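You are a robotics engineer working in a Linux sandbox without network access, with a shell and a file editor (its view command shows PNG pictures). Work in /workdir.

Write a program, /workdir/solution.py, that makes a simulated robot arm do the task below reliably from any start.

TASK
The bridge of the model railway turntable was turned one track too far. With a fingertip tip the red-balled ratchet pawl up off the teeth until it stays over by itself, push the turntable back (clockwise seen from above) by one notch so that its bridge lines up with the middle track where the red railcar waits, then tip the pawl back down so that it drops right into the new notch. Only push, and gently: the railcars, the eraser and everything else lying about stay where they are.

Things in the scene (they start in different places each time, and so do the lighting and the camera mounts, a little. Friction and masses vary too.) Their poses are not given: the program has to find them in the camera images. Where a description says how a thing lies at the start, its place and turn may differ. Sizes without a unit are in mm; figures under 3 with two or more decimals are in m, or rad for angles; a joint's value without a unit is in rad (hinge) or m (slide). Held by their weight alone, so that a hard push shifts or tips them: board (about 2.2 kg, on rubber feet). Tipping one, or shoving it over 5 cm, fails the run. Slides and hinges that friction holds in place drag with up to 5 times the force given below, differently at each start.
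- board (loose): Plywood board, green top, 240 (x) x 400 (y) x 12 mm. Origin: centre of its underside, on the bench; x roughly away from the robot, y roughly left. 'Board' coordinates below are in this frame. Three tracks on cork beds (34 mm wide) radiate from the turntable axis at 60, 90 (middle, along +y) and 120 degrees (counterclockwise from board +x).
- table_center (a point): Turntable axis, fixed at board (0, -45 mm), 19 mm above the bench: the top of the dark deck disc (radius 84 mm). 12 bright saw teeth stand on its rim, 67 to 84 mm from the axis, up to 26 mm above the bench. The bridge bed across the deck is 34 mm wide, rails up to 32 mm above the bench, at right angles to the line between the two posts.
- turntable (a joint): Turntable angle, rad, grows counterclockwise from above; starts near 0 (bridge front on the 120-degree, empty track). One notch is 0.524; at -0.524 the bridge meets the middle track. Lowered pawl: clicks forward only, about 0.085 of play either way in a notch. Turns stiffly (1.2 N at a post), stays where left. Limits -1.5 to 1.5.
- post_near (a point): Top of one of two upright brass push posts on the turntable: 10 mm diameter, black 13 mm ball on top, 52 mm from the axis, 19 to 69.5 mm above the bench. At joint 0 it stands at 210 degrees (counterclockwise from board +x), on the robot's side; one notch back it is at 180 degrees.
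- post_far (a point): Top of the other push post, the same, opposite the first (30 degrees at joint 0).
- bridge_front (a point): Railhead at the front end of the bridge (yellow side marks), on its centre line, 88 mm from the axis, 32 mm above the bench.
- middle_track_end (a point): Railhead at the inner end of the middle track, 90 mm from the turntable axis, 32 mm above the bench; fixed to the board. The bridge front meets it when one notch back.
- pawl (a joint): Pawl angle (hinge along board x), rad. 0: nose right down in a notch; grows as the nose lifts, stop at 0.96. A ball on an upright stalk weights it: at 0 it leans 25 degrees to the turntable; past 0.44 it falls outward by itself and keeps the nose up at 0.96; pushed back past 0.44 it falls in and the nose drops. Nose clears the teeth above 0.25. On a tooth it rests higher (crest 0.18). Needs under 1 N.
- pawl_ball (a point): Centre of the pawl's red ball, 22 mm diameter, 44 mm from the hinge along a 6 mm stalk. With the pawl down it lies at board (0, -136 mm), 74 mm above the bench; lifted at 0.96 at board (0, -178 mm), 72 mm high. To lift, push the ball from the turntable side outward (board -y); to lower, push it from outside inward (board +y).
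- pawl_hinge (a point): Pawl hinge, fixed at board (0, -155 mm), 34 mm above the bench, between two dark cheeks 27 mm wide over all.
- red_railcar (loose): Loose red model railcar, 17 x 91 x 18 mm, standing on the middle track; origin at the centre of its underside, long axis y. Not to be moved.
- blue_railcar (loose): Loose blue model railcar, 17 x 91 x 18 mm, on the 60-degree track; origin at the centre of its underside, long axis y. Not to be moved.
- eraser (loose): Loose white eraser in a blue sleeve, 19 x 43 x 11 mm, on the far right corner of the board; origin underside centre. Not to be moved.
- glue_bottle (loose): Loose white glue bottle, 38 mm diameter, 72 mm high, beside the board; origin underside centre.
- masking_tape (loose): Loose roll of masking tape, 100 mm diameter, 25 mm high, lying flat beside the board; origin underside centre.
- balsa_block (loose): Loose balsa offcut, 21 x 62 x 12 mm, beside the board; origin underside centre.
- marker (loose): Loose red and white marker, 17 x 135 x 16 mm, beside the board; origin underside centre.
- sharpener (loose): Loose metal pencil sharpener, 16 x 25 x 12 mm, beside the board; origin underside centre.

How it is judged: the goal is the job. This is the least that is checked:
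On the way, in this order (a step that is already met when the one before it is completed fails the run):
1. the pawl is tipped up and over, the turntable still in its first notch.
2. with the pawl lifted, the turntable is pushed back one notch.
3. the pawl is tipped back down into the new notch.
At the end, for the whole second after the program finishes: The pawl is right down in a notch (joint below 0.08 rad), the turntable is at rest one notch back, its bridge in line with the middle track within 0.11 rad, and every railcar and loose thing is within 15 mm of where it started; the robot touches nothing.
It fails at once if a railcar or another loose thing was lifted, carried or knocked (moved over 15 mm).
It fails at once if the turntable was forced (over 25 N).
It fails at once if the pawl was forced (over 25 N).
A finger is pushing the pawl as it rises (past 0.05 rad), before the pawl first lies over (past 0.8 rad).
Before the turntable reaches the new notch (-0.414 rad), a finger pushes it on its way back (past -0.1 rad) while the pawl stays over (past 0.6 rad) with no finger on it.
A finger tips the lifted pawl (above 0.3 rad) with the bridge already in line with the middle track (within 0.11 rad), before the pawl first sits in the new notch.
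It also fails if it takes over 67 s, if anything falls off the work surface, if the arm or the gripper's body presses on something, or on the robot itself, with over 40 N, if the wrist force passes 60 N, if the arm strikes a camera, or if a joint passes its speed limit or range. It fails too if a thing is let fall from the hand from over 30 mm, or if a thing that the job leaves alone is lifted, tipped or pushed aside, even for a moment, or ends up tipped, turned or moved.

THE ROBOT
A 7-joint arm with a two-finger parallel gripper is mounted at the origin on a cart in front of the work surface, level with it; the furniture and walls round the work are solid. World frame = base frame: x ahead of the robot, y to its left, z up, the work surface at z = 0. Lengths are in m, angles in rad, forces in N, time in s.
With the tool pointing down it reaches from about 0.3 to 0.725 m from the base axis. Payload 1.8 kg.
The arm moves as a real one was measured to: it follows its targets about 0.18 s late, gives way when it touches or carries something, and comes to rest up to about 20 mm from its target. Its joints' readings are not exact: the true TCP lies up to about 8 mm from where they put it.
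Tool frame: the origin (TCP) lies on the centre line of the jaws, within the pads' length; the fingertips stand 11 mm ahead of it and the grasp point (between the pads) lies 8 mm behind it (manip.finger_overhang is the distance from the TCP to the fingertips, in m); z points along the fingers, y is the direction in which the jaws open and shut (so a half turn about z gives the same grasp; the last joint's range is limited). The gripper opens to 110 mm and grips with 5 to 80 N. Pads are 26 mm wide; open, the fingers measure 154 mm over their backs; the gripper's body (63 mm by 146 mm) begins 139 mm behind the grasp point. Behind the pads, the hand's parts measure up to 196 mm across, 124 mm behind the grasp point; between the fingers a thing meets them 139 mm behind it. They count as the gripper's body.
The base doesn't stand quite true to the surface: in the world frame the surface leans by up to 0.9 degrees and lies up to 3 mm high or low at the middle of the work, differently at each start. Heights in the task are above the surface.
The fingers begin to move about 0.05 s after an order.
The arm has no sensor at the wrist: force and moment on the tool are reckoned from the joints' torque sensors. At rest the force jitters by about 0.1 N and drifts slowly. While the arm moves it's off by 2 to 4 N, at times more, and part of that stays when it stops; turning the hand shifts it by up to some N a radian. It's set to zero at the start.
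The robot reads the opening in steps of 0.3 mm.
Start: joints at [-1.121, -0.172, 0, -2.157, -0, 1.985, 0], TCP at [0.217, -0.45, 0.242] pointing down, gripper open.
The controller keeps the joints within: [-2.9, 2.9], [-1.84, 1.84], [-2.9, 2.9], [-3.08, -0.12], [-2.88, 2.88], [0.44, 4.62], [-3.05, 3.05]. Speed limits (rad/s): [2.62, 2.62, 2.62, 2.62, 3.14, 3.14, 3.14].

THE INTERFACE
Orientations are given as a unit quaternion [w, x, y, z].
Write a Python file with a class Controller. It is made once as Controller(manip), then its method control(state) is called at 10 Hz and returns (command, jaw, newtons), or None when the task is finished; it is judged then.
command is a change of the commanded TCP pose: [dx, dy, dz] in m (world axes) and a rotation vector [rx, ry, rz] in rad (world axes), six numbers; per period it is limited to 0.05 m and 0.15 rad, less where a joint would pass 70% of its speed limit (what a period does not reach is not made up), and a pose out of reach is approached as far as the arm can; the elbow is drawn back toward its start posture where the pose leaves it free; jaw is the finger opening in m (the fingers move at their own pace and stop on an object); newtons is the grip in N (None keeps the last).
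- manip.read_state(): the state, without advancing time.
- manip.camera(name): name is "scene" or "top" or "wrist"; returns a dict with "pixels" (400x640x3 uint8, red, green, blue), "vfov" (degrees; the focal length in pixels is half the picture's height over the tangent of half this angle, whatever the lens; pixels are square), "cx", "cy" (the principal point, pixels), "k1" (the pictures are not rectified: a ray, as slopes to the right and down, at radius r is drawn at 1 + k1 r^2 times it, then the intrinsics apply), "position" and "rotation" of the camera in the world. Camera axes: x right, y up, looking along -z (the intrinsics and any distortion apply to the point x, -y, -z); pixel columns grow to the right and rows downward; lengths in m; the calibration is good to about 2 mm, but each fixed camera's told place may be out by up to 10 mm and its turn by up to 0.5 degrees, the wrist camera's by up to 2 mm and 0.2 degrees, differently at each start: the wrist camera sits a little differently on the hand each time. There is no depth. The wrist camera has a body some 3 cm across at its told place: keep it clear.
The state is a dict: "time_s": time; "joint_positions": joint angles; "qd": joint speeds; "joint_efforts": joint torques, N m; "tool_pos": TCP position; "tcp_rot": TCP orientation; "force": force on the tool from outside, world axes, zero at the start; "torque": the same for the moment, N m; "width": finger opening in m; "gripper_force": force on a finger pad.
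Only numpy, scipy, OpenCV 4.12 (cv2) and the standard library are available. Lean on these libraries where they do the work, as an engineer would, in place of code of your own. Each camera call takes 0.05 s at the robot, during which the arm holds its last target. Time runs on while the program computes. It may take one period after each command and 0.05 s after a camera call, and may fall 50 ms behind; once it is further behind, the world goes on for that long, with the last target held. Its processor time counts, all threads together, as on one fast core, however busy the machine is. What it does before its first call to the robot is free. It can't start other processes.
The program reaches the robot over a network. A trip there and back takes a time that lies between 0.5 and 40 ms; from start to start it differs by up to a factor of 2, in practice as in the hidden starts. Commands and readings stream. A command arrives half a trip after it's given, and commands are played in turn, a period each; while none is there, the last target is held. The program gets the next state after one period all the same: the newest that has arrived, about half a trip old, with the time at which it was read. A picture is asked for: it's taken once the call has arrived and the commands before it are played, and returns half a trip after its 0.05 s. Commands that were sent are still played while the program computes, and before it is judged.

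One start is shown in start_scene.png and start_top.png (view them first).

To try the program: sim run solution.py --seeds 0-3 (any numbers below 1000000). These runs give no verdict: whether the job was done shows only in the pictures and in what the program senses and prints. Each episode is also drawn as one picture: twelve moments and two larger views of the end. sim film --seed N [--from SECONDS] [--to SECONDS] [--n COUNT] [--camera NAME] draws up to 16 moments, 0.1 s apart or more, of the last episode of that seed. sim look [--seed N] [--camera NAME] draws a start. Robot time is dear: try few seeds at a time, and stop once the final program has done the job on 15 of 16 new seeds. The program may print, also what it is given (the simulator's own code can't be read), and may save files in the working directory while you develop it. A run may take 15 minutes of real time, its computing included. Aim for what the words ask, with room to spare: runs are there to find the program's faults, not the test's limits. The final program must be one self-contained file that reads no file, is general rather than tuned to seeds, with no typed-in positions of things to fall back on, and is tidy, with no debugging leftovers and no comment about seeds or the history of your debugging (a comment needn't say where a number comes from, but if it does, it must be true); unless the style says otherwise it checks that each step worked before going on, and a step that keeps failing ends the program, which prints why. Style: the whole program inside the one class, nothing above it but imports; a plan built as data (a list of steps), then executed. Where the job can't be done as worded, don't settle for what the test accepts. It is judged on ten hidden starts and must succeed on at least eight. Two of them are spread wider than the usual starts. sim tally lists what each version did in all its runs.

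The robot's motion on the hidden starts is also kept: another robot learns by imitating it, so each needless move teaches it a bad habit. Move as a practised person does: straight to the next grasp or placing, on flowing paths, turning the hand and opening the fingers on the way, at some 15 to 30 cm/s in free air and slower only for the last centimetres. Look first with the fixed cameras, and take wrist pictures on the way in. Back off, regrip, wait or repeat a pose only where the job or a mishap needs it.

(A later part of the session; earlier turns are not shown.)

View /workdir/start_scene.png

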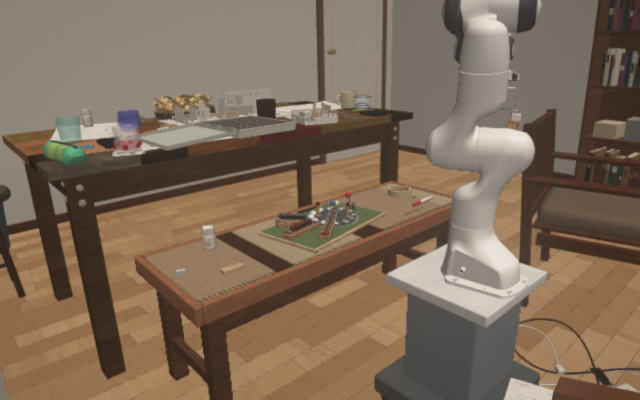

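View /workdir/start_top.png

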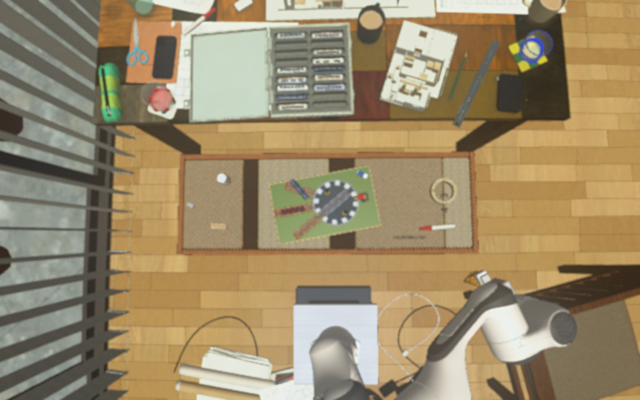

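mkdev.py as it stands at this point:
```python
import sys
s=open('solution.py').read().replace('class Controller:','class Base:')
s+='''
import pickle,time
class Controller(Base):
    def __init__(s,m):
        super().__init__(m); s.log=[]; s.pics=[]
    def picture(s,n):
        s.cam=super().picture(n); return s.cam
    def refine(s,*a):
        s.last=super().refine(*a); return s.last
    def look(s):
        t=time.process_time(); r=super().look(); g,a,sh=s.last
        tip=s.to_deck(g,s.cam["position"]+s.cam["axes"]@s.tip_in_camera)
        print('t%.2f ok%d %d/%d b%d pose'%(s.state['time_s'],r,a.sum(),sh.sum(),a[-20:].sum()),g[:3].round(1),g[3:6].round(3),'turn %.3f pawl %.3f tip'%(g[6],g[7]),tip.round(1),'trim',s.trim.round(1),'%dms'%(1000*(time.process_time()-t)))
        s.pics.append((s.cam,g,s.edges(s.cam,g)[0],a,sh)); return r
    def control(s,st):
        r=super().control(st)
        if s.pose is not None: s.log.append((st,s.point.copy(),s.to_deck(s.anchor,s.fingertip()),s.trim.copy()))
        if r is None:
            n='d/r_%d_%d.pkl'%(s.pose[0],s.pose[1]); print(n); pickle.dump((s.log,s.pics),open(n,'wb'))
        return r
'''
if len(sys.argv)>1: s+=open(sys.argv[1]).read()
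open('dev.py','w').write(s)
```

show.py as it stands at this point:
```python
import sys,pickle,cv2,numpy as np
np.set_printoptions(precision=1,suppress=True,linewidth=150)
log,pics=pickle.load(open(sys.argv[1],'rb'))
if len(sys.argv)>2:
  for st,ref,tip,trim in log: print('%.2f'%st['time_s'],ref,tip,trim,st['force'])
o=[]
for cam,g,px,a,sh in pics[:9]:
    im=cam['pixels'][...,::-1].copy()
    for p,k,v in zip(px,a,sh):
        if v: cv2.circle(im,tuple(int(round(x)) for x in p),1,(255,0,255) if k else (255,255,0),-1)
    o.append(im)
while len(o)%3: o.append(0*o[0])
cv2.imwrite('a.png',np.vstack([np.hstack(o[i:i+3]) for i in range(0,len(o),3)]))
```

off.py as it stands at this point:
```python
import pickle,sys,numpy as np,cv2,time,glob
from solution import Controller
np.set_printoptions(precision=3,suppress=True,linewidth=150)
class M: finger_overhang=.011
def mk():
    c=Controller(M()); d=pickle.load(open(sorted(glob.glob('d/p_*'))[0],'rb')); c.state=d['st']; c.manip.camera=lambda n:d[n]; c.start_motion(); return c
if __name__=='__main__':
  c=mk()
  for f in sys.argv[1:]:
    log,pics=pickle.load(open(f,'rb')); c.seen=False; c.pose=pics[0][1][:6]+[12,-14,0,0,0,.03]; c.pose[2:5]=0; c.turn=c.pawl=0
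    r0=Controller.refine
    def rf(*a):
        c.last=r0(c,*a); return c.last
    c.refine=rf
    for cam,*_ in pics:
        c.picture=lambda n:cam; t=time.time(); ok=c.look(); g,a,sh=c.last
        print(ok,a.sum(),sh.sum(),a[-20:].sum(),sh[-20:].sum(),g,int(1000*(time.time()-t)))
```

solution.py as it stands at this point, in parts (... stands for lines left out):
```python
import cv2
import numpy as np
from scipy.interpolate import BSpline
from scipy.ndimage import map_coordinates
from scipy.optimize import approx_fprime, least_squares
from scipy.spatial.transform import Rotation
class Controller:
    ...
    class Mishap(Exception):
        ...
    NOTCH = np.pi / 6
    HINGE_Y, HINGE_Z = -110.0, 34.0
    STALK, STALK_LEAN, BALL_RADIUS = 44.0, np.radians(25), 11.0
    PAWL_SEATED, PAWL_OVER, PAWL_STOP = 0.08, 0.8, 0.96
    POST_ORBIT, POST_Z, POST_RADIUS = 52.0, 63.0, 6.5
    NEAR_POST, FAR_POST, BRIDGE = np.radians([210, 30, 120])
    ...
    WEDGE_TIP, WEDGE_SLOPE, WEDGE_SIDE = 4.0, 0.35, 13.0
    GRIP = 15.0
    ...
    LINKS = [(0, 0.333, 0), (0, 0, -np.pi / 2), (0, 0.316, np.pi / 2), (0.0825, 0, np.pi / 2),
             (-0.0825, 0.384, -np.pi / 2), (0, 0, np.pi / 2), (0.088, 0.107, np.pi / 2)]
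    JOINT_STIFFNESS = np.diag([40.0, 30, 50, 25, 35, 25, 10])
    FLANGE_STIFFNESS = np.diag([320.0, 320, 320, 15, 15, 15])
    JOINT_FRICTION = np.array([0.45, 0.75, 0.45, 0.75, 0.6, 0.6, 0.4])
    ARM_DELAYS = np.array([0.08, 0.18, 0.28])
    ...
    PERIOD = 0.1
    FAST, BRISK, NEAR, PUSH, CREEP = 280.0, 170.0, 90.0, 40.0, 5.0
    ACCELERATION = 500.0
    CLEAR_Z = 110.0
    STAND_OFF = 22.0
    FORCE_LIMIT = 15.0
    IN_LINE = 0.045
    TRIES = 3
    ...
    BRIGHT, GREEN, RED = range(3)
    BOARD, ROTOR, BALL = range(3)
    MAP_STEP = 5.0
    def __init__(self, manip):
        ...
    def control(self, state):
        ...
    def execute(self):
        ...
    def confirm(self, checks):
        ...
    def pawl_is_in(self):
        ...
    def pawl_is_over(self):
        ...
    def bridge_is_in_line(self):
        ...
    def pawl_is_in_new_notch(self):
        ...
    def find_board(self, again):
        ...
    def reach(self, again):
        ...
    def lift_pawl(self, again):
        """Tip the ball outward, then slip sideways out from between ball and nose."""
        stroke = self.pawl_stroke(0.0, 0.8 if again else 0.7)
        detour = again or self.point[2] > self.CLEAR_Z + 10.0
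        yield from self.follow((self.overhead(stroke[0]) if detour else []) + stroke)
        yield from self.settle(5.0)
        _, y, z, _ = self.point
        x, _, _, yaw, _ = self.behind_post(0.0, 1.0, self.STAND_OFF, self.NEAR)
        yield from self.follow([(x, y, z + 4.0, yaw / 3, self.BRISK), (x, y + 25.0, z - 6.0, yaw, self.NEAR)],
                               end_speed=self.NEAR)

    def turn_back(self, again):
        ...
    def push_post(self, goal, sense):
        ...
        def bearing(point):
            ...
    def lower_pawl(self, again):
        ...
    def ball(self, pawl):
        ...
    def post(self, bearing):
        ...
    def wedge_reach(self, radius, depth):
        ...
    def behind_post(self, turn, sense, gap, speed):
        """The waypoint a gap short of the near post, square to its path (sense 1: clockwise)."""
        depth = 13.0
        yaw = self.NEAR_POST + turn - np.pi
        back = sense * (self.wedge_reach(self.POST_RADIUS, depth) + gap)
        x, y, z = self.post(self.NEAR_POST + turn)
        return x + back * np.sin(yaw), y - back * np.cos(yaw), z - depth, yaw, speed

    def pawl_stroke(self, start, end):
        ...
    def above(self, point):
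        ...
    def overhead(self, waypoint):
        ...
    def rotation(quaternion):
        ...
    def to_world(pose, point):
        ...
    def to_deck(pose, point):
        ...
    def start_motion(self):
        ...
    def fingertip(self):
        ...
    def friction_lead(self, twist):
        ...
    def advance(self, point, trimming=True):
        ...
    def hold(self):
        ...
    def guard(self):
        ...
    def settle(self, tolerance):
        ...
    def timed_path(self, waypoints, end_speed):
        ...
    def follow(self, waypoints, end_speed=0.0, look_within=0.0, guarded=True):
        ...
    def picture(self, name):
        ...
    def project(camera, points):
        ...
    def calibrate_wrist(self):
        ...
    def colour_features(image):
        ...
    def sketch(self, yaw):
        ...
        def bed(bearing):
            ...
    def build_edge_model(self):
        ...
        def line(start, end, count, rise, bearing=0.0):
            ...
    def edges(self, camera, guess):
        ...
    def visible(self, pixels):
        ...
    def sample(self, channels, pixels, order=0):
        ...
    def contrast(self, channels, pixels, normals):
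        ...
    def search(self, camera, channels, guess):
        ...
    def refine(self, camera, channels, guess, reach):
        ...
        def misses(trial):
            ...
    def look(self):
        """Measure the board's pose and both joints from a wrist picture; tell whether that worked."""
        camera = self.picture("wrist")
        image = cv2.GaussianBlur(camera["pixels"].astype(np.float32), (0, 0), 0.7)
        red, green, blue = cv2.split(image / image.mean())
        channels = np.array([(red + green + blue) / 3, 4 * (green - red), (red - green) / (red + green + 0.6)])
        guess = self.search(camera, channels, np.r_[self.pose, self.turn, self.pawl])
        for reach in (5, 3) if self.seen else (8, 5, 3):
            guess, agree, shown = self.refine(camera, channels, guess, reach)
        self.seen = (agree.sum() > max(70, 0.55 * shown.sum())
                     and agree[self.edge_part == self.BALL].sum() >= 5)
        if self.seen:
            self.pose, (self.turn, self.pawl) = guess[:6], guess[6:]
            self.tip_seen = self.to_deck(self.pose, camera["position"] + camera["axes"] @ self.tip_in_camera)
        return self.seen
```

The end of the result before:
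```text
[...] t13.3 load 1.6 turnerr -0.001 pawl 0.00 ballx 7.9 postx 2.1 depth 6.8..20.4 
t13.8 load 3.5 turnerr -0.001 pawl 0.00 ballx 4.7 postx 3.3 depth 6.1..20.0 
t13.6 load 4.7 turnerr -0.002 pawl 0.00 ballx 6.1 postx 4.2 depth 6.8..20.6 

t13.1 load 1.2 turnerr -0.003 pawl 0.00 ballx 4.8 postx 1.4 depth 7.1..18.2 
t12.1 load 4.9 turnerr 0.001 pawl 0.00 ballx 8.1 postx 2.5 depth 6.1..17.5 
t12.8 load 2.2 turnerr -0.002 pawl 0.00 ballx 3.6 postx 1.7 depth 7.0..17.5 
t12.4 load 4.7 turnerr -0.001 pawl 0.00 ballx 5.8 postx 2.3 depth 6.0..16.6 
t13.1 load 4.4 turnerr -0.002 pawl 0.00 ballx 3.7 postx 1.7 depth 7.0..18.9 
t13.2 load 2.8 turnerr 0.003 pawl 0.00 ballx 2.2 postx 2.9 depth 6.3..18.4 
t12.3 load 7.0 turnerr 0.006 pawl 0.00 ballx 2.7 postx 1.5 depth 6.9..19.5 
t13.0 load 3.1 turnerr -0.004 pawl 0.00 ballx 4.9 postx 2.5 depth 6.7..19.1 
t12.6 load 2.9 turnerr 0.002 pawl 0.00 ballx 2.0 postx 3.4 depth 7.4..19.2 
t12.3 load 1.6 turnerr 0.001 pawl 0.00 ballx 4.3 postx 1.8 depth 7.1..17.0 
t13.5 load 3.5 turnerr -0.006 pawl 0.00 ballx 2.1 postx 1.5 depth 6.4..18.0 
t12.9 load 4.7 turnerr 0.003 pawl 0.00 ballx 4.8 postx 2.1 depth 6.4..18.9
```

```bash
cd /workdir; export OMP_NUM_THREADS=1; python3 twin.py v 1 | sed -n 20,200p; python3 mkdev.py; sim run dev.py --seeds 1-2
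```

```text
1.90 [-30.7 -62.1 148.7  -0.1] [-69.9 -86.  165.6] [ 0.3 -0.1  0.3] -0.014 0.00
2.07 [-17.9 -56.6 139.9  -0.1] [-41.5 -73.2 153.2] [ 0.3 -0.1  0.3] -0.014 0.00
2.17 [ -8.  -52.3 130.1  -0. ] [-30.  -67.5 146.7] [ 0.3 -0.1  0.3] -0.014 0.00
2.27 [ -1.8 -49.6 119.7  -0. ] [-22.2 -62.2 139.3] [ 1.6 -1.4  1.4] -0.014 0.00
2.37 [  0.  -48.9 110.    0. ] [-15.6 -56.2 130.9] [ 2.6 -2.4  2.6] -0.014 0.00
2.55 [  0.  -48.9 101.1   0. ] [ -6.1 -48.5 115.4] [ 3.4 -3.1  3.6] -0.014 0.00
2.65 [  0.  -49.   92.3   0. ] [ -3.7 -46.7 108.2] [ 4.3 -3.7  4.2] -0.014 0.00
2.75 [  0.  -49.2  83.5   0. ] [ -2.4 -47.1 102.3] [ 4.9 -4.1  4.6] -0.014 0.00
2.85 [  0.  -49.6  74.9   0. ] [ -1.4 -48.7  96.2] [ 5.1 -4.1  4.9] -0.014 0.00
2.95 [  0.  -50.3  66.5   0. ] [ -0.5 -50.6  89.4] [ 5.  -3.7  5.1] -0.014 0.00
3.05 [  0.  -51.8  58.7   0. ] [  0.5 -52.3  81.8] [ 4.8 -3.2  5. ] -0.014 0.00
3.15 [  0.  -57.4  57.2   0. ] [  1.3 -53.6  73.9] [ 4.4 -2.5  4.8] -0.014 0.00
3.25 [  0.  -62.5  58.    0. ] [  1.9 -54.8  66.2] [ 4.  -2.   4.7] -0.014 0.00
3.35 [  0.  -66.8  59.    0. ] [  0.6 -55.9  60.3] [ 3.9 -1.8  4.7] -0.014 0.00
3.45 [  0.  -70.8  60.4   0. ] [ -1.6 -58.   57.4] [ 4.5 -2.   4.9] -0.014 0.00
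3.55 [  0.  -74.6  61.8   0. ] [ -2.4 -61.8  57.2] [ 5.  -2.2  5.1] -0.014 0.00
3.65 [  0.  -78.2  63.5   0. ] [ -1.8 -66.5  58.7] [ 5.3 -2.3  5.2] -0.014 0.00
3.75 [  0.  -81.8  65.1   0. ] [ -1.1 -71.2  60.8] [ 5.4 -2.3  5.1] -0.014 0.00
3.85 [  0.  -85.5  66.3   0. ] [ -0.4 -75.4  63.1] [ 5.4 -2.2  4.9] -0.014 0.07
3.95 [  0.  -89.4  67.3   0. ] [  0.2 -79.4  65.2] [ 5.3 -2.1  4.6] -0.014 0.16
4.05 [  0.  -93.2  68.1   0. ] [  0.6 -83.2  66.7] [ 5.1 -2.1  4.3] -0.014 0.24
4.15 [  0.  -97.1  68.7   0. ] [  0.8 -86.9  67.7] [ 5.  -2.   4.1] -0.014 0.33
4.25 [   0.  -101.    69.2    0. ] [  0.7 -90.6  68.3] [ 4.8 -1.9  4. ] -0.014 0.41
4.35 [   0.  -103.4   69.5    0. ] [  0.5 -94.3  68.6] [ 4.8 -1.9  4. ] -0.014 0.49
4.45 [   0.  -103.4   69.5    0. ] [  0.3 -98.   68.9] [ 4.7 -1.9  4. ] -0.014 0.57
4.55 [  -1.9 -103.3   69.7    0. ] [   0.2 -101.1   69. ] [ 4.7 -1.9  4. ] -0.014 0.64
4.65 [  -7.1 -102.8   70.4    0.1] [   0.1 -102.8   69.1] [ 4.7 -1.8  4.1] -0.014 0.69
4.75 [ -14.7 -100.6   70.6    0.1] [  -0.4 -103.6   69.2] [ 4.5 -1.8  4.2] -0.014 0.70
4.85 [-21.3 -95.4  69.5   0.3] [  -1.  -103.9   69.3] [ 3.8 -1.7  4.3] -0.014 0.71
4.95 [-24.6 -89.4  67.6   0.4] [  -3.4 -103.1   69.1] [ 2.5 -1.6  4.6] -0.014 0.87
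5.05 [-26.  -83.6  65.5   0.4] [  -7.7 -101.1   68.7] [ 0.9 -1.4  4.8] -0.014 0.96
5.15 [-26.3 -78.4  63.5   0.5] [-12.9 -97.3  67.5] [-0.6 -0.9  5. ] -0.014 0.96
5.33 [-26.9 -71.1  59.    0.5] [-21.1 -87.1  64.4] [-1.7 -0.4  5.3] -0.014 0.96
5.43 [-28.  -63.9  55.3   0.5] [-24.2 -81.4  62.7] [-1.9 -0.1  5.4] -0.014 0.96
5.53 [-29.7 -57.1  52.6   0.5] [-25.5 -75.1  60.4] [-2.1 -0.1  5.5] -0.014 0.96
5.63 [-31.7 -51.1  51.    0.5] [-26.  -68.   57.5] [-2.2 -0.4  5.6] -0.014 0.96
5.73 [-33.9 -46.2  50.2   0.5] [-26.8 -60.3  54.4] [-2.5 -1.   5.7] -0.014 0.96
5.83 [-35.9 -42.3  50.    0.5] [-28.5 -53.2  51.8] [-2.7 -1.6  5.9] -0.014 0.96
5.93 [-37.8 -38.9  50.    0.5] [-31.  -47.5  50.2] [-2.8 -2.1  6. ] -0.014 0.96
6.03 [-40.7 -35.8  50.    0.4] [-34.  -43.4  49.5] [-2.8 -2.1  6. ] -0.014 0.96
6.13 [-43.4 -32.6  50.    0.4] [-36.9 -40.4  49.6] [-2.8 -2.1  6. ] -0.014 0.96
6.23 [-45.7 -29.2  50.    0.3] [-38.8 -39.3  50.5] [-2.8 -2.1  6. ] -0.014 0.96
6.33 [-47.8 -25.6  50.    0.2] [-39.9 -39.6  52.5] [-2.8 -2.1  6. ] -0.014 0.96
6.43 [-49.7 -21.8  50.    0.1] [-40.8 -39.8  54.6] [-2.8 -2.1  6. ] -0.014 0.96
6.53 [-51.2 -17.9  50.    0. ] [-41.5 -39.9  56.8] [-2.8 -2.1  6. ] -0.014 0.96
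6.63 [-52.4 -13.9  50.    0. ] [-42.6 -39.6  58.8] [-2.8 -2.1  6. ] -0.019 0.96
6.73 [-53.3  -9.9  50.    0. ] [-44.4 -38.1  60.1] [-2.8 -2.1  6. ] -0.047 0.96
6.83 [-53.8  -7.2  50.    0. ] [-46.5 -35.   60.5] [-2.8 -2.1  6. ] -0.106 0.96
6.93 [-53.9  -5.7  50.    0. ] [-48.3 -30.5  60.4] [-2.8 -2.1  6. ] -0.195 0.96
7.10 [-54.1  -4.4  50.    0. ] [-50.7 -23.7  59.9] [-2.8 -2.1  6. ] -0.342 0.96
7.20 [-54.1  -3.4  50.    0. ] [-51.7 -21.9  59.8] [-2.8 -2.1  6. ] -0.385 0.96
7.30 [-54.2  -2.   50.    0. ] [-52.4 -21.1  59.9] [-2.8 -2.1  6. ] -0.403 0.96
7.40 [-54.2  -0.9  50.    0. ] [-52.8 -20.6  60. ] [-2.8 -2.1  6. ] -0.414 0.96
7.50 [-54.2   0.1  50.    0. ] [-52.9 -19.8  60.1] [-2.8 -2.1  6. ] -0.427 0.96
7.60 [-54.2   0.7  50.    0. ] [-52.8 -18.8  60.1] [-2.8 -2.1  6. ] -0.445 0.96
7.78 [-54.2   1.2  50.    0. ] [-52.7 -16.9  60.2] [-2.8 -2.1  6. ] -0.482 0.96
7.88 [-54.2   1.7  50.    0. ] [-52.7 -16.2  60.1] [-2.8 -2.1  6. ] -0.498 0.96
7.98 [-54.2   2.3  50.    0. ] [-52.8 -15.7  60.1] [-2.8 -2.1  6. ] -0.508 0.96
8.08 [-54.1   0.3  50.    0. ] [-52.8 -15.3  60.2] [-2.8 -2.1  6. ] -0.516 0.96
8.18 [-53.8  -5.4  50.    0. ] [-52.8 -15.1  60.1] [-3.8  1.9  3.5] -0.523 0.96
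8.28 [-53.2 -15.   50.    0. ] [-53.  -15.5  60.1] [-4.4  5.   1.6] -0.523 0.96
8.38 [-52.5 -27.6  50.    0. ] [-53.7 -15.5  59. ] [-4.7  7.   0.1] -0.523 0.96
8.48 [-52.  -37.4  50.    0. ] [-55.6 -15.9  56.3] [-4.3  7.7 -0.6] -0.523 0.96
8.65 [-52.  -48.4  51.6   0. ] [-60.5 -19.9  49.1] [-2.9  7.  -0.6] -0.523 0.96
8.75 [-52.  -63.8  53.1   0. ] [-61.5 -24.4  46.6] [-0.4  4.6  0.4] -0.523 0.96
8.85 [-52.  -80.3  54.2   0. ] [-61.1 -31.3  46.3] [1.6 2.5 1.3] -0.523 0.96
8.95 [-52.  -96.8  54.8   0. ] [-60.2 -42.8  48. ] [1.6 2.5 1.3] -0.523 0.96
9.05 [ -52.  -113.3   55.1    0. ] [-59.1 -59.1  50.8] [1.6 2.5 1.3] -0.523 0.96
9.15 [ -51.9 -129.7   55.1    0. ] [-58.4 -77.8  53.4] [1.6 2.5 1.3] -0.523 0.96
9.25 [ -50.7 -146.1   55.1    0. ] [-58.3 -96.5  54.9] [1.6 2.5 1.3] -0.523 0.96
9.35 [ -47.1 -161.7   55.1    0. ] [ -58.5 -114.3   55.5] [1.6 2.5 1.3] -0.523 0.96
9.45 [ -38.9 -174.3   55.1    0. ] [ -58.3 -130.9   55.3] [1.6 2.5 1.3] -0.523 0.96
9.55 [ -26.1 -177.6   55.1    0. ] [ -56.7 -146.1   55. ] [1.6 2.5 1.3] -0.523 0.96
9.65 [ -14.5 -175.9   55.1    0. ] [ -52.  -159.1   54.8] [1.6 2.5 1.3] -0.523 0.96
9.75 [  -4.9 -173.7   55.1    0. ] [ -43.1 -167.8   54.6] [3.7 1.7 1.4] -0.523 0.96
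9.85 [   0.  -168.8   55.1    0. ] [ -30.8 -170.8   54.4] [5.  0.9 1.6] -0.523 0.96
9.95 [   0.  -163.3   55.8    0. ] [ -17.3 -169.8   54. ] [ 5.6 -0.   1.8] -0.523 0.96
10.05 [   0.  -158.7   56.7    0. ] [  -5.  -166.4   53.6] [ 5.2 -1.   2.1] -0.523 0.96
10.15 [   0.  -154.6   57.9    0. ] [   1.6 -160.8   53.7] [ 4.6 -2.4  2.4] -0.523 0.96
10.25 [   0.  -150.9   59.5    0. ] [   5.2 -156.6   54.1] [ 3.7 -3.6  2.8] -0.523 0.96
10.35 [   0.  -147.3   61.2    0. ] [   7.2 -154.3   54.5] [ 2.4 -4.2  3.2] -0.523 0.96
10.45 [   0.  -143.9   63.     0. ] [   8.1 -153.2   54.9] [ 0.9 -4.3  3.9] -0.523 0.95
10.55 [   0.  -140.4   64.7    0. ] [   7.9 -152.5   56.1] [-0.5 -3.9  4.6] -0.523 0.94
10.65 [   0.  -136.8   66.1    0. ] [   7.1 -150.9   58. ] [-1.8 -3.1  5.2] -0.523 0.92
10.75 [   0.  -133.1   67.2    0. ] [   6.  -148.    60.4] [-2.8 -2.4  5.7] -0.523 0.87
10.85 [   0.  -129.4   68.2    0. ] [   4.8 -144.    62.8] [-3.6 -1.8  5.9] -0.523 0.79
10.95 [   0.  -125.6   69.     0. ] [   3.5 -139.2   65.1] [-4.2 -1.5  6. ] -0.523 0.68
11.05 [   0.  -121.8   69.8    0. ] [   2.3 -134.1   66.9] [-4.5 -1.4  6.1] -0.523 0.57
11.15 [   0.  -119.5   70.2    0. ] [   1.1 -129.    68.3] [-4.6 -1.4  6. ] -0.523 0.46
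11.25 [  -0.  -119.8   72.1    0. ] [  -0.1 -124.3   69.4] [-4.4 -1.6  6. ] -0.523 0.36
11.35 [  -0.6 -120.6   77.8    0. ] [  -1.  -120.9   70.2] [-4.1 -1.8  5.9] -0.523 0.28
11.45 [  -2.7 -121.7   87.1    0. ] [  -0.8 -119.9   71.7] [-4.  -1.8  5.8] -0.523 0.26
11.55 [  -7.8 -122.7   99.5    0. ] [  -1.5 -120.    74.6] [-3.8 -1.7  5.8] -0.523 0.10
11.65 [ -14.6 -123.3  111.1    0. ] [  -3.6 -120.5   80.2] [-3.4 -1.8  6. ] -0.523 0.00
11.75 [ -20.2 -123.5  119.     0. ] [  -7.  -121.5   89.4] [-2.9 -1.8  6.2] -0.523 0.00
11.85 [ -23.8 -123.5  123.5    0. ] [ -11.2 -123.   101.3] [-2.7 -1.6  6.1] -0.523 0.00
11.95 [ -25.  -123.5  125.     0. ] [ -15.8 -124.8  113. ] [-2.8 -1.2  5.7] -0.523 0.00
t12.1 load 4.9 turnerr 0.001 pawl 0.00 ballx 8.1 postx 2.5 depth 6.1..17.5 
seed 1: ran (14.26 s, 0.34 s of it while the program computed)
  peaks (forces smoothed over 0.04 s; joint_speed as a share of its limit): {'wrist_N': 5.81, 'joint_speed': 0.3}
  printed:
    t3.05 ok1 242/251 b20 pose [536.3 131.    1. ] [-0.017 -0.001  0.002] turn -0.015 pawl 0.025 tip [-44.1 -94.7 152. ] trim [0.7 3.1 1. ] 417ms
    t3.64 ok1 174/180 b19 pose [535.3 132.7   1.5] [-0.011 -0.001  0.002] turn -0.013 pawl 0.020 tip [ -7.8 -54.3 129.1] trim [ 3.1  3.2 -0.6] 37ms
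    t6.31 ok1 218/229 b19 pose [534.9 132.6   1.7] [-0.012 -0.002  0.003] turn -0.014 pawl 1.009 tip [-26.2 -86.   67.5] trim [-4.1  2.9  4.1] 103ms
    t7.88 ok1 165/177 b20 pose [533.8 134.3   2.6] [-0.009  0.002  0.002] turn -0.335 pawl 1.020 tip [-48.9 -27.   48.2] trim [-0.6  0.6  2.2] 178ms
    t8.04 ok1 166/176 b20 pose [533.7 134.4   2.7] [-0.009  0.001  0.002] turn -0.434 pawl 1.022 tip [-50.7 -22.1  48.3] trim [-0.6  0.6  2.2] 46ms
    t9.32 ok1 165/177 b20 pose [533.8 134.1   2.8] [-0.008  0.001  0.003] turn -0.519 pawl 1.017 tip [-51.8 -20.4  48.9] trim [-1.9  4.7  3.1] 64ms
    t12.88 ok1 235/248 b20 pose [536.2 131.4   0.7] [-0.017 -0.003  0.005] turn -0.524 pawl 0.022 tip [ -22.9 -123.1  132. ] trim [-4.7  0.5  4.4] 63ms
    Done: turntable at -0.524 rad, pawl at 0.022 rad.
    d/r_536_131.pkl
seed 2: ran (13.53 s, 0.23 s of it while the program computed)
  peaks (forces smoothed over 0.04 s; joint_speed as a share of its limit): {'wrist_N': 4.92, 'joint_speed': 0.3}
  printed:
    t2.48 ok1 231/245 b13 pose [557.1 -62.3  -2.5] [-0.006 -0.017 -0.234] turn 0.020 pawl 0.020 tip [-31.  -97.9 162.4] trim [1.3 2.7 0.7] 237ms
    t2.95 ok1 166/178 b11 pose [556.  -60.9  -1.1] [-0.002 -0.008 -0.234] turn 0.024 pawl 0.009 tip [ -2.4 -51.6 127.4] trim [ 1.7  1.5 -0.6] 38ms
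    t5.63 ok1 216/231 b15 pose [556.1 -60.9  -1. ] [-0.003 -0.017 -0.23 ] turn 0.022 pawl 0.999 tip [-26.1 -88.4  67.7] trim [-3.6  5.   4.3] 36ms
    t7.22 ok1 163/177 b12 pose [ 5.551e+02 -5.940e+01  4.000e-01] [-0.001 -0.01  -0.237] turn -0.316 pawl 1.026 tip [-48.  -27.1  47.9] trim [-0.5  2.5  2.1] 115ms
    t7.50 ok1 163/175 b14 pose [ 5.549e+02 -5.920e+01  5.000e-01] [-0.001 -0.011 -0.236] turn -0.441 pawl 1.027 tip [-50.5 -20.9  48. ] trim [-0.5  2.5  2.1] 45ms
    t8.57 ok1 164/177 b13 pose [ 5.549e+02 -5.970e+01  5.000e-01] [-0.    -0.012 -0.235] turn -0.523 pawl 1.006 tip [-52.2 -19.7  49.2] trim [-1.   4.4  2.8] 48ms
    t12.15 ok1 226/248 b11 pose [556.5 -62.6  -1.9] [-0.007 -0.015 -0.236] turn -0.524 pawl -0.009 tip [ -23.4 -123.7  132.9] trim [-5.5  2.1  4.9] 54ms
    Done: turntable at -0.524 rad, pawl at -0.009 rad.
    d/r_556_-62.pkl
seed 1 drawn, picture: /workdir/pics/film_17_1.png
seed 2 drawn, picture: /workdir/pics/film_17_2.png
2 run
```

```bash
cd /workdir; python3 show.py d/r_556_-62.pkl v | sed -n 24,140p
```

View /workdir/a.png

```text
2.75 [ -1.3 -50.9 119.9  -0. ] [-14.3 -68.  145.4] [1.8 2.2 0.3] [1.5 2.1 0.9]
2.85 [  0.  -48.9 110.    0. ] [ -8.9 -60.8 139. ] [ 1.8  1.9 -0.1] [-1.6 -0.4 -0.8]
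2.95 [  0.  -48.9 101.1   0. ] [ -4.  -53.6 130.4] [ 1.7  1.5 -0.6] [ 0.   0.1 -0.7]
3.13 [  0.  -49.   92.3   0. ] [  0.5 -43.9 111. ] [ 1.3  0.3 -0.4] [0.7 1.2 0.3]
3.23 [  0.  -49.2  83.5   0. ] [  1.3 -42.9 102.8] [ 0.9 -0.8 -0.1] [ 0.4 -0.2  0.9]
3.33 [  0.  -49.6  74.9   0. ] [  2.4 -44.8  96.1] [ 0.3 -1.2  0.3] [ 1.5 -0.   1. ]
3.43 [  0.  -50.3  66.5   0. ] [  2.8 -48.   89. ] [-0.1 -1.   0.5] [ 0.6 -0.2  0.3]
3.53 [  0.  -51.8  58.7   0. ] [  2.4 -50.9  81.2] [-0.3 -0.4  0.5] [ 0.4 -1.2  1.2]
3.63 [  0.  -57.4  57.2   0. ] [  1.7 -52.6  73. ] [-0.4  0.2  0.5] [0.6 0.4 1.1]
3.73 [  0.  -62.5  58.    0. ] [  0.9 -53.2  64.8] [-0.4  0.5  0.6] [-0.5  0.3  0.2]
3.83 [  0.  -66.8  59.    0. ] [ -0.  -54.1  57.5] [-0.4  0.4  1.3] [-0.9  2.3  1. ]
3.93 [  0.  -70.8  60.4   0. ] [ -1.7 -58.2  53.7] [0.  0.2 2.2] [0.4 1.4 0.3]
4.03 [  0.  -74.6  61.8   0. ] [ -1.8 -64.3  53.6] [0.4 0.5 3. ] [2.1 0.5 0.6]
4.13 [  0.  -78.2  63.5   0. ] [ -0.8 -68.4  55.5] [0.5 0.6 3.6] [0.1 0.6 0.8]
4.23 [  0.  -81.8  65.1   0. ] [  0.8 -72.9  58. ] [0.3 0.9 4. ] [-0.4  2.2  0.9]
4.33 [  0.  -85.5  66.3   0. ] [  2.3 -77.3  60.6] [-0.1  1.4  4.1] [ 3.2  0.9 -0.5]
4.43 [  0.  -89.4  67.3   0. ] [  3.2 -81.2  63. ] [-0.7  2.   4.2] [1.8 2.7 1.2]
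4.53 [  0.  -93.2  68.1   0. ] [  3.3 -84.7  64.9] [-1.1  2.5  4.2] [0.  1.9 2.1]
4.63 [  0.  -97.1  68.7   0. ] [  2.8 -88.   66.3] [-1.5  2.8  4.2] [1.3 1.6 0.7]
4.73 [   0.  -101.    69.2    0. ] [  2.3 -91.5  67.6] [-1.8  3.1  4.1] [2.4 1.3 0.3]
4.83 [   0.  -103.4   69.5    0. ] [  1.8 -95.1  68.6] [-2.   3.3  4.1] [ 1.8  1.2 -0.2]
4.93 [  -1.9 -103.3   69.7    0. ] [  1.4 -98.8  69.2] [-2.2  3.5  4. ] [ 0.4  0.8 -0.1]
5.03 [  -7.1 -102.8   70.4    0.1] [   0.9 -102.4   69.6] [-2.2  3.8  3.9] [ 0.9  2.1 -1.8]
5.13 [ -14.7 -100.6   70.6    0.1] [   0.3 -104.7   69.7] [-2.4  4.3  3.9] [ 0.7  0.2 -0.4]
5.23 [-21.3 -95.4  69.5   0.3] [  -1.7 -104.3   69.5] [-2.8  4.6  4. ] [-0.1 -0.5  0.7]
5.33 [-24.6 -89.4  67.6   0.4] [  -6.3 -101.7   69.1] [-3.4  4.6  4.3] [ 0.4 -0.5  0. ]
5.43 [-26.  -83.6  65.5   0.4] [-12.7 -98.2  68.8] [-3.9  4.6  4.5] [0.1 0.2 0.4]
5.53 [-26.3 -78.4  63.5   0.5] [-19.5 -94.4  68.5] [-4.   4.7  4.5] [-0.4  0.1 -0.5]
5.63 [-26.2 -71.4  59.    0.5] [-25.  -89.7  67.9] [-3.6  5.   4.3] [-0.2 -0.4  0.2]
5.82 [-26.8 -64.4  55.3   0.5] [-29.8 -79.9  65. ] [-2.7  5.   3.9] [-1.1  0.1  1. ]
5.92 [-28.2 -57.8  52.6   0.5] [-30.6 -75.4  63.6] [-1.8  5.   3.4] [-2.2  1.3  0.5]
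6.02 [-30.2 -52.   50.9   0.5] [-30.6 -69.   61.5] [-1.2  4.7  2.7] [-0.6  0.7 -0.6]
6.12 [-32.3 -47.3  50.2   0.5] [-30.8 -61.2  58.3] [-0.8  4.1  2.2] [-0.6  0.5  0.9]
6.22 [-34.4 -43.6  50.    0.5] [-31.4 -53.7  54.5] [-0.6  3.3  2. ] [ 1.2 -0.2  0.8]
6.32 [-36.5 -40.2  50.    0.5] [-32.6 -47.5  51.4] [-0.5  2.5  2.1] [ 2.3 -1.6 -0.7]
6.42 [-39.4 -37.2  50.    0.5] [-34.3 -42.9  49.7] [-0.5  2.5  2.1] [-0.5  1.5 -0.4]
6.52 [-42.2 -34.1  50.    0.4] [-35.3 -40.   48.7] [-0.5  2.5  2.1] [-3.2 -4.4  0.5]
6.62 [-44.7 -30.8  50.    0.3] [-35.5 -40.4  49.1] [-0.5  2.5  2.1] [-1.6 -1.6 -1.1]
6.72 [-46.9 -27.2  50.    0.2] [-36.3 -40.3  49.1] [-0.5  2.5  2.1] [ 1.4 -3.6 -2.2]
6.82 [-48.9 -23.6  50.    0.2] [-37.6 -39.9  49.2] [-0.5  2.5  2.1] [ 1.1 -4.1  1. ]
6.92 [-50.5 -19.7  50.    0.1] [-40.  -38.   49.2] [-0.5  2.5  2.1] [-0.2 -4.6 -0.5]
7.02 [-51.7 -16.5  50.    0. ] [-43.  -34.8  49.3] [-0.5  2.5  2.1] [-0.6 -6.5  0.9]
7.12 [-52.2 -14.7  50.    0. ] [-46.  -30.8  49.4] [-0.5  2.5  2.1] [-0.9 -4.3  0.6]
7.22 [-52.4 -14.   50.    0. ] [-48.2 -27.2  48.9] [-0.5  2.5  2.1] [-1.8 -4.2  0.5]
7.40 [-52.5 -13.5  50.    0. ] [-50.6 -21.6  48.6] [-0.5  2.5  2.1] [-0.  -1.8  0. ]
7.50 [-52.7 -13.   50.    0. ] [-50.8 -20.7  48.4] [-0.5  2.5  2.1] [-1.1 -3.1 -1.1]
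7.67 [-52.8 -12.4  50.    0. ] [-50.9 -20.   48.3] [-0.5  2.5  2.1] [-0.7 -4.6 -1.7]
7.78 [-52.9 -11.8  50.    0. ] [-50.9 -19.7  48.3] [-0.5  2.5  2.1] [-0.9 -4.  -1.7]
7.88 [-53.1 -11.3  50.    0. ] [-51.  -19.2  48.4] [-0.5  2.5  2.1] [-0.7 -4.8 -1.9]
7.97 [-53.2 -10.8  50.    0. ] [-51.2 -18.3  48.5] [-0.5  2.5  2.1] [-0.4 -5.3 -1. ]
8.07 [-53.3 -10.3  50.    0. ] [-51.3 -17.5  48.7] [-0.5  2.5  2.1] [-0.2 -4.1  0.4]
8.18 [-53.2 -12.2  50.    0. ] [-51.5 -16.8  48.8] [-0.5  2.5  2.1] [-0.5 -4.6 -0.2]
8.28 [-52.9 -18.   50.    0. ] [-51.6 -16.3  49. ] [-0.6  3.9  2.3] [-0.8 -4.6 -0.2]
8.38 [-52.5 -27.6  50.    0. ] [-51.6 -16.4  49.1] [-0.6  4.9  2.5] [-0.5 -2.7 -0.3]
8.47 [-52.  -37.4  50.    0. ] [-51.7 -17.   49.2] [-0.8  5.1  2.6] [ 1.4 -0.3 -0.1]
8.57 [-52.  -48.4  51.6   0. ] [-52.  -18.9  49.2] [-1.   4.4  2.8] [ 0.1  0.2 -1.6]
8.75 [-52.  -63.8  53.1   0. ] [-52.3 -30.7  49.1] [-1.2  3.4  3. ] [ 1.3 -0.6 -2. ]
8.85 [-52.  -80.3  54.2   0. ] [-52.  -37.6  49.5] [-1.5  2.2  3.3] [0.8 1.8 1.4]
8.95 [-52.  -96.8  54.8   0. ] [-51.4 -46.8  50.4] [-2.   1.   3.7] [ 0.6  3.1 -2.3]
9.05 [ -52.  -113.3   55.1    0. ] [-50.9 -61.1  51.9] [-2.   1.   3.7] [0.7 1.9 0.2]
9.15 [ -51.9 -129.7   55.1    0. ] [-50.8 -79.9  53.5] [-2.   1.   3.7] [ 0.9 -0.3 -1.1]
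9.25 [ -50.7 -146.1   55.1    0. ] [-51.4 -99.9  54.8] [-2.   1.   3.7] [ 1.6  1.1 -1.6]
9.35 [ -47.1 -161.7   55.1    0. ] [ -52.7 -118.4   55.2] [-2.   1.   3.7] [0.8 1.6 1.9]
9.45 [ -38.9 -174.3   55.1    0. ] [ -54.  -134.8   55.5] [-2.   1.   3.7] [-0.8 -0.9  1.2]
9.55 [ -26.1 -177.6   55.1    0. ] [ -53.2 -149.7   56.8] [-2.   1.   3.7] [-1.1  1.1  0.4]
9.65 [ -14.5 -175.9   55.1    0. ] [ -49.8 -163.8   58.2] [-2.   1.   3.7] [1.1 0.5 1.3]
9.75 [  -4.9 -173.7   55.1    0. ] [ -43.1 -175.3   59.7] [0.1 1.3 2.5] [-1.8  0.4  0.8]
9.85 [   0.  -168.8   55.1    0. ] [ -32.7 -180.6   60.6] [2.  1.9 1.4] [-0.9 -0.4 -1.5]
9.95 [   0.  -163.3   55.8    0. ] [ -20.4 -179.6   60.5] [3.2 2.4 0.5] [-0.7  0.7  0. ]
10.05 [   0.  -158.7   56.7    0. ] [  -8.5 -175.3   59. ] [3.4 2.8 0. ] [0.3 0.3 0. ]
10.15 [   0.  -154.6   57.9    0. ] [   0.3 -168.9   56.3] [2.8 3.  0.1] [-0.7 -1.5 -1.2]
10.25 [   0.  -150.9   59.5    0. ] [   2.9 -161.5   53.3] [2.  2.7 0.9] [-0.7 -1.8 -1.8]
10.35 [   0.  -147.3   61.2    0. ] [   3.1 -155.2   52.9] [1.4 2.2 1.8] [-1.2 -1.2  1.8]
10.45 [   0.  -143.9   63.     0. ] [   2.9 -153.6   54.9] [0.9 2.4 2.3] [ 0.2 -1.3 -1.1]
10.55 [   0.  -140.4   64.7    0. ] [   2.8 -150.9   56.8] [0.5 2.8 2.8] [-0.6 -1.8 -0.5]
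10.65 [   0.  -136.8   66.1    0. ] [   2.8 -147.5   58.7] [0.1 3.1 3.3] [ 1.1 -0.4 -0.3]
10.75 [   0.  -133.1   67.2    0. ] [   2.7 -143.6   60.9] [-0.3  3.2  3.6] [ 1.  -1.7 -1.3]
10.85 [   0.  -129.4   68.2    0. ] [   2.7 -139.2   63.2] [-0.8  3.2  3.9] [-1.  -2.5 -0.9]
10.95 [   0.  -125.6   69.     0. ] [   2.9 -134.9   65.3] [-1.4  3.   4. ] [ 1.1 -1.9 -2.1]
11.05 [   0.  -121.8   69.8    0. ] [   2.8 -130.7   67. ] [-1.9  2.8  4. ] [ 0.6 -0.9 -0.7]
11.15 [   0.  -119.5   70.2    0. ] [   2.5 -126.9   68.3] [-2.4  2.6  3.9] [ 0.3  0.9 -0.5]
11.25 [  -0.  -119.8   72.1    0. ] [   1.9 -123.3   69.3] [-2.7  2.4  3.9] [-1.2 -0.3  0.7]
11.35 [  -0.6 -120.6   77.8    0. ] [   1.4 -120.1   69.9] [-3.   2.2  3.9] [-0.  -1.1  0.1]
11.45 [  -2.7 -121.7   87.1    0. ] [   0.8 -118.1   70.5] [-3.2  1.8  4.1] [-1.4 -1.1 -0. ]
11.55 [  -7.8 -122.7   99.5    0. ] [   0.2 -118.    72.1] [-3.4  1.4  4.6] [-0.8 -1.2 -1. ]
11.65 [ -14.6 -123.3  111.1    0. ] [  -1.1 -118.2   75.9] [-3.6  1.   5.7] [ 0.8 -0.5 -2. ]
11.75 [ -20.2 -123.5  119.     0. ] [  -3.7 -119.6   83.3] [-3.8  0.7  7.1] [ 2.4  0.6 -0.5]
11.85 [ -23.8 -123.5  123.5    0. ] [  -7.3 -122.    95. ] [-3.8  0.7  7.1] [ 1.4  0.4 -2. ]
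11.95 [ -25.  -123.5  125.     0. ] [ -11.5 -124.1  109. ] [-4.6  1.2  7.4] [ 1.5  0.4 -0. ]
12.05 [ -25.  -123.5  125.     0. ] [ -16.3 -125.3  121.6] [-5.3  1.7  6.5] [ 1.3 -0.2 -1.4]
12.15 [ -25.  -123.5  125.     0. ] [ -20.9 -125.3  129.9] [-5.5  2.1  4.9] [ 0.1  1.7 -0.5]
```

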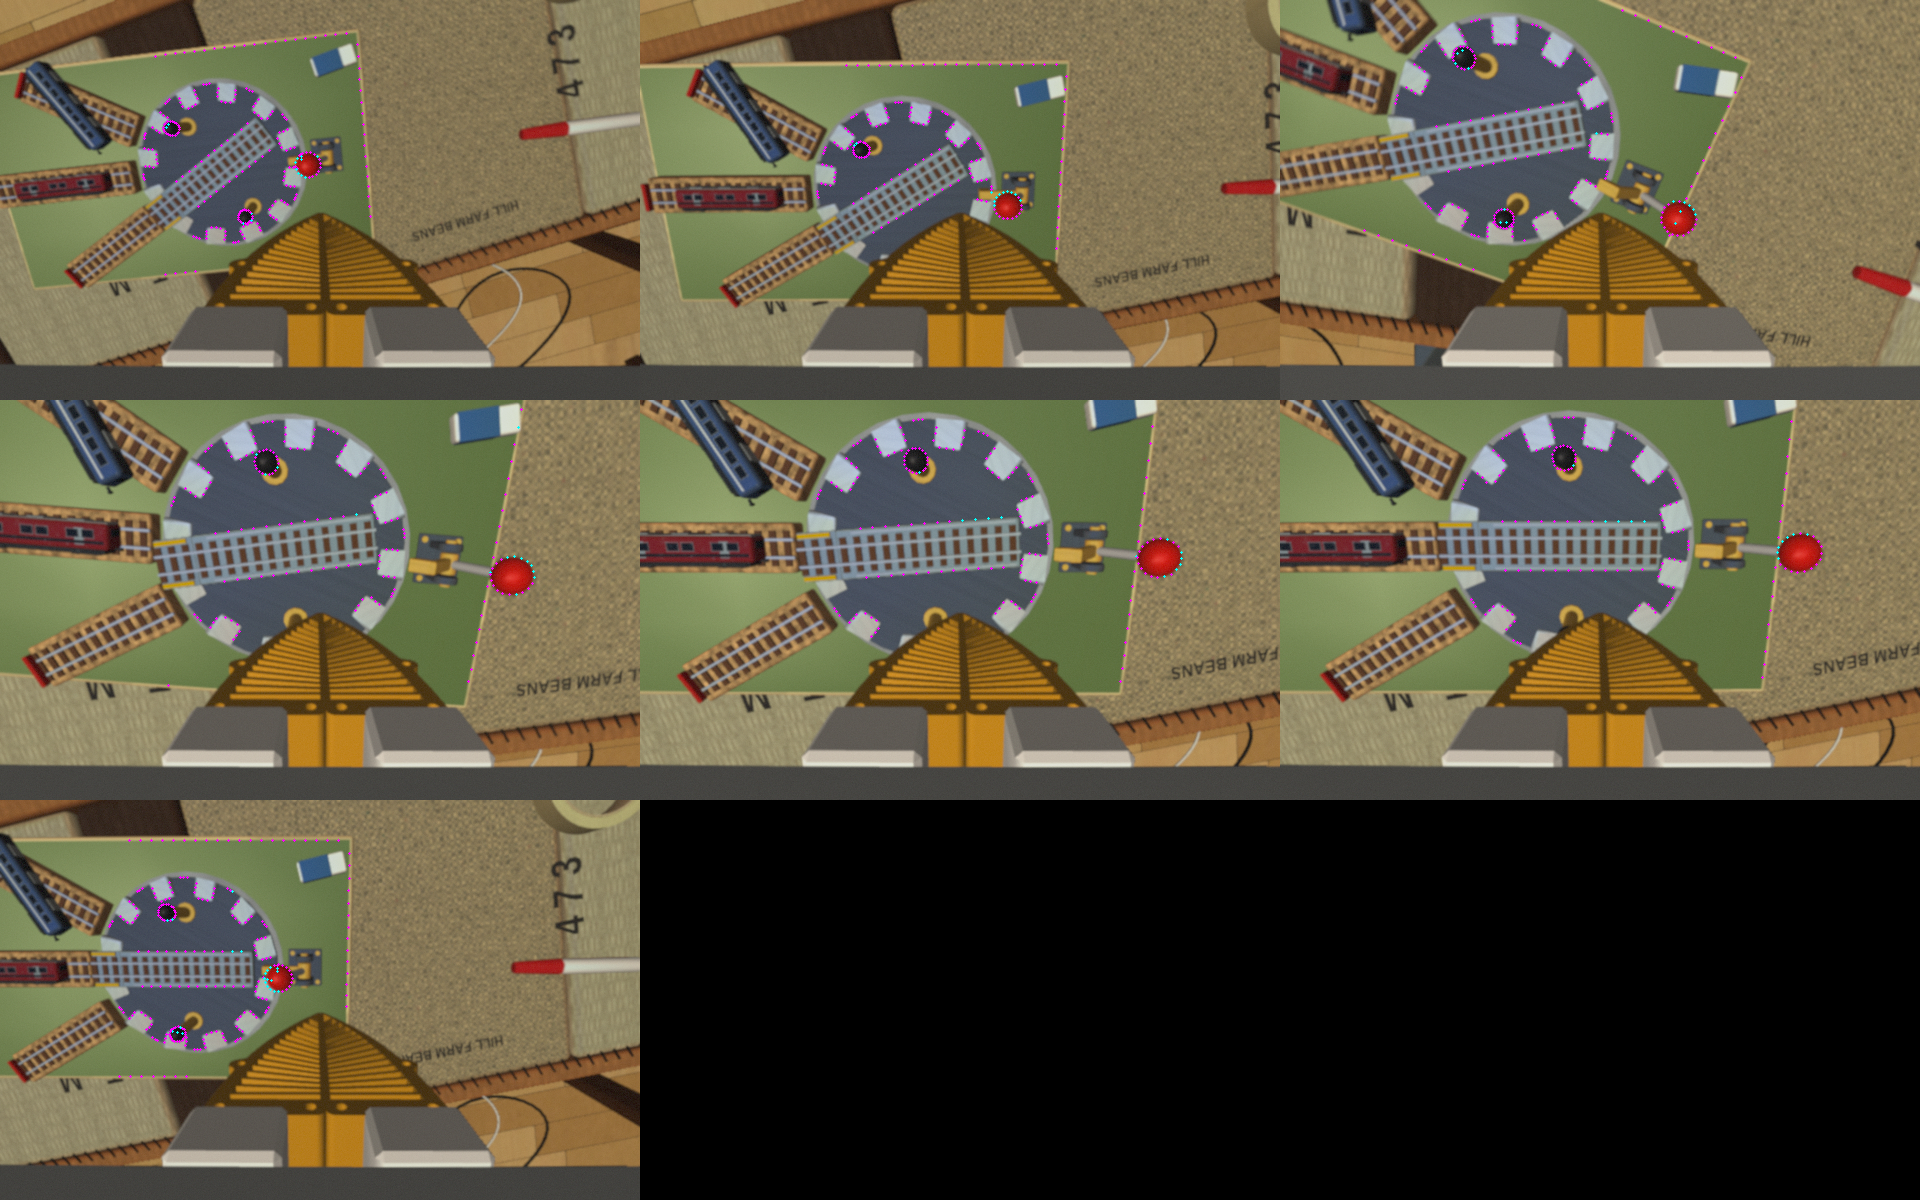

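```bash
cd /workdir; python3 - <<'E'
s=open('solution.py').read()
def rep(a,b):
    global s
    assert s.count(a)==1,a
    s=s.replace(a,b)
rep('''        yield from self.follow([(x, y, z + 4.0, yaw / 3, self.BRISK), (x, y + 25.0, z - 6.0, yaw, self.NEAR)],
                               end_speed=self.NEAR)''','''        sidestep = [(x - 3.0, y - 2.0, z + 6.0, yaw / 3, self.BRISK), (x - 3.0, y + 22.0, z - 6.0, yaw, self.NEAR)]
        yield from self.follow(sidestep, end_speed=self.NEAR)''')
rep('''        """The waypoint a gap short of the near post, square to its path (sense 1: clockwise)."""''','''        """The waypoint a gap short of the near post, the hand square to its path (sense 1: clockwise)."""''')
rep("back = sense * (self.wedge_reach(self.POST_RADIUS, depth) + gap)","back = sense * self.wedge_reach(self.POST_RADIUS, depth)")
rep("y - back * np.cos(yaw), z - depth","y - back * np.cos(yaw) - sense * gap, z - depth")
open('solution.py','w').write(s)
E
cat > off2.py <<'E'
import pickle,sys,numpy as np,glob,types
import off
src=open('solution.py').read()
fs=sorted(glob.glob('d/r_*'))
for name,ch in (('ratio.6','(red - green) / (red + green + 0.6)'),('diff','red - green'),('r-2g','0.6 * (red - 2 * green)'),('r-1.5g','0.8 * (red - 1.5 * green)'),('ratio.2','(red - green) / (red + green + 0.2)')):
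    ns={}; exec(src.replace('(red - green) / (red + green + 0.6)',ch),ns); off.Controller=C=ns['Controller']; c=off.mk()
    def rf(*a):
        c.last=C.refine(c,*a); return c.last
    c.refine=rf; sh_=[];p0=[];p1=[]
    for f in fs:
        log,pics=pickle.load(open(f,'rb'))
        for cam,g,px,a,sh in pics:
            if a.sum()<.75*sh.sum(): continue
            c.seen=True;c.pose=g[:6].copy();c.turn,c.pawl=g[6:];c.picture=lambda n:cam;c.look();g2,a,sh=c.last
            sh_.append(a[-20:].sum()/sh[-20:].sum()); (p0 if g[7]<.1 else p1).append(g2[7])
    print(name,np.percentile(sh_,[0,10,50]),np.percentile(p0,[0,50,100]),np.percentile(p1,[0,50,100]))
E
OMP_NUM_THREADS=1 python3 off2.py
```

```text
Traceback (most recent call last):
  File "/workdir/off2.py", line 14, in <module>
    c.seen=True;c.pose=g[:6].copy();c.turn,c.pawl=g[6:];c.picture=lambda n:cam;c.look();g2,a,sh=c.last
                                                                               ~~~~~~^^
  File "<string>", line 556, in look
  File "<string>", line 523, in search
  File "<string>", line 508, in contrast
  File "<string>", line 498, in visible
AttributeError: 'Controller' object has no attribute 'free_view'
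```

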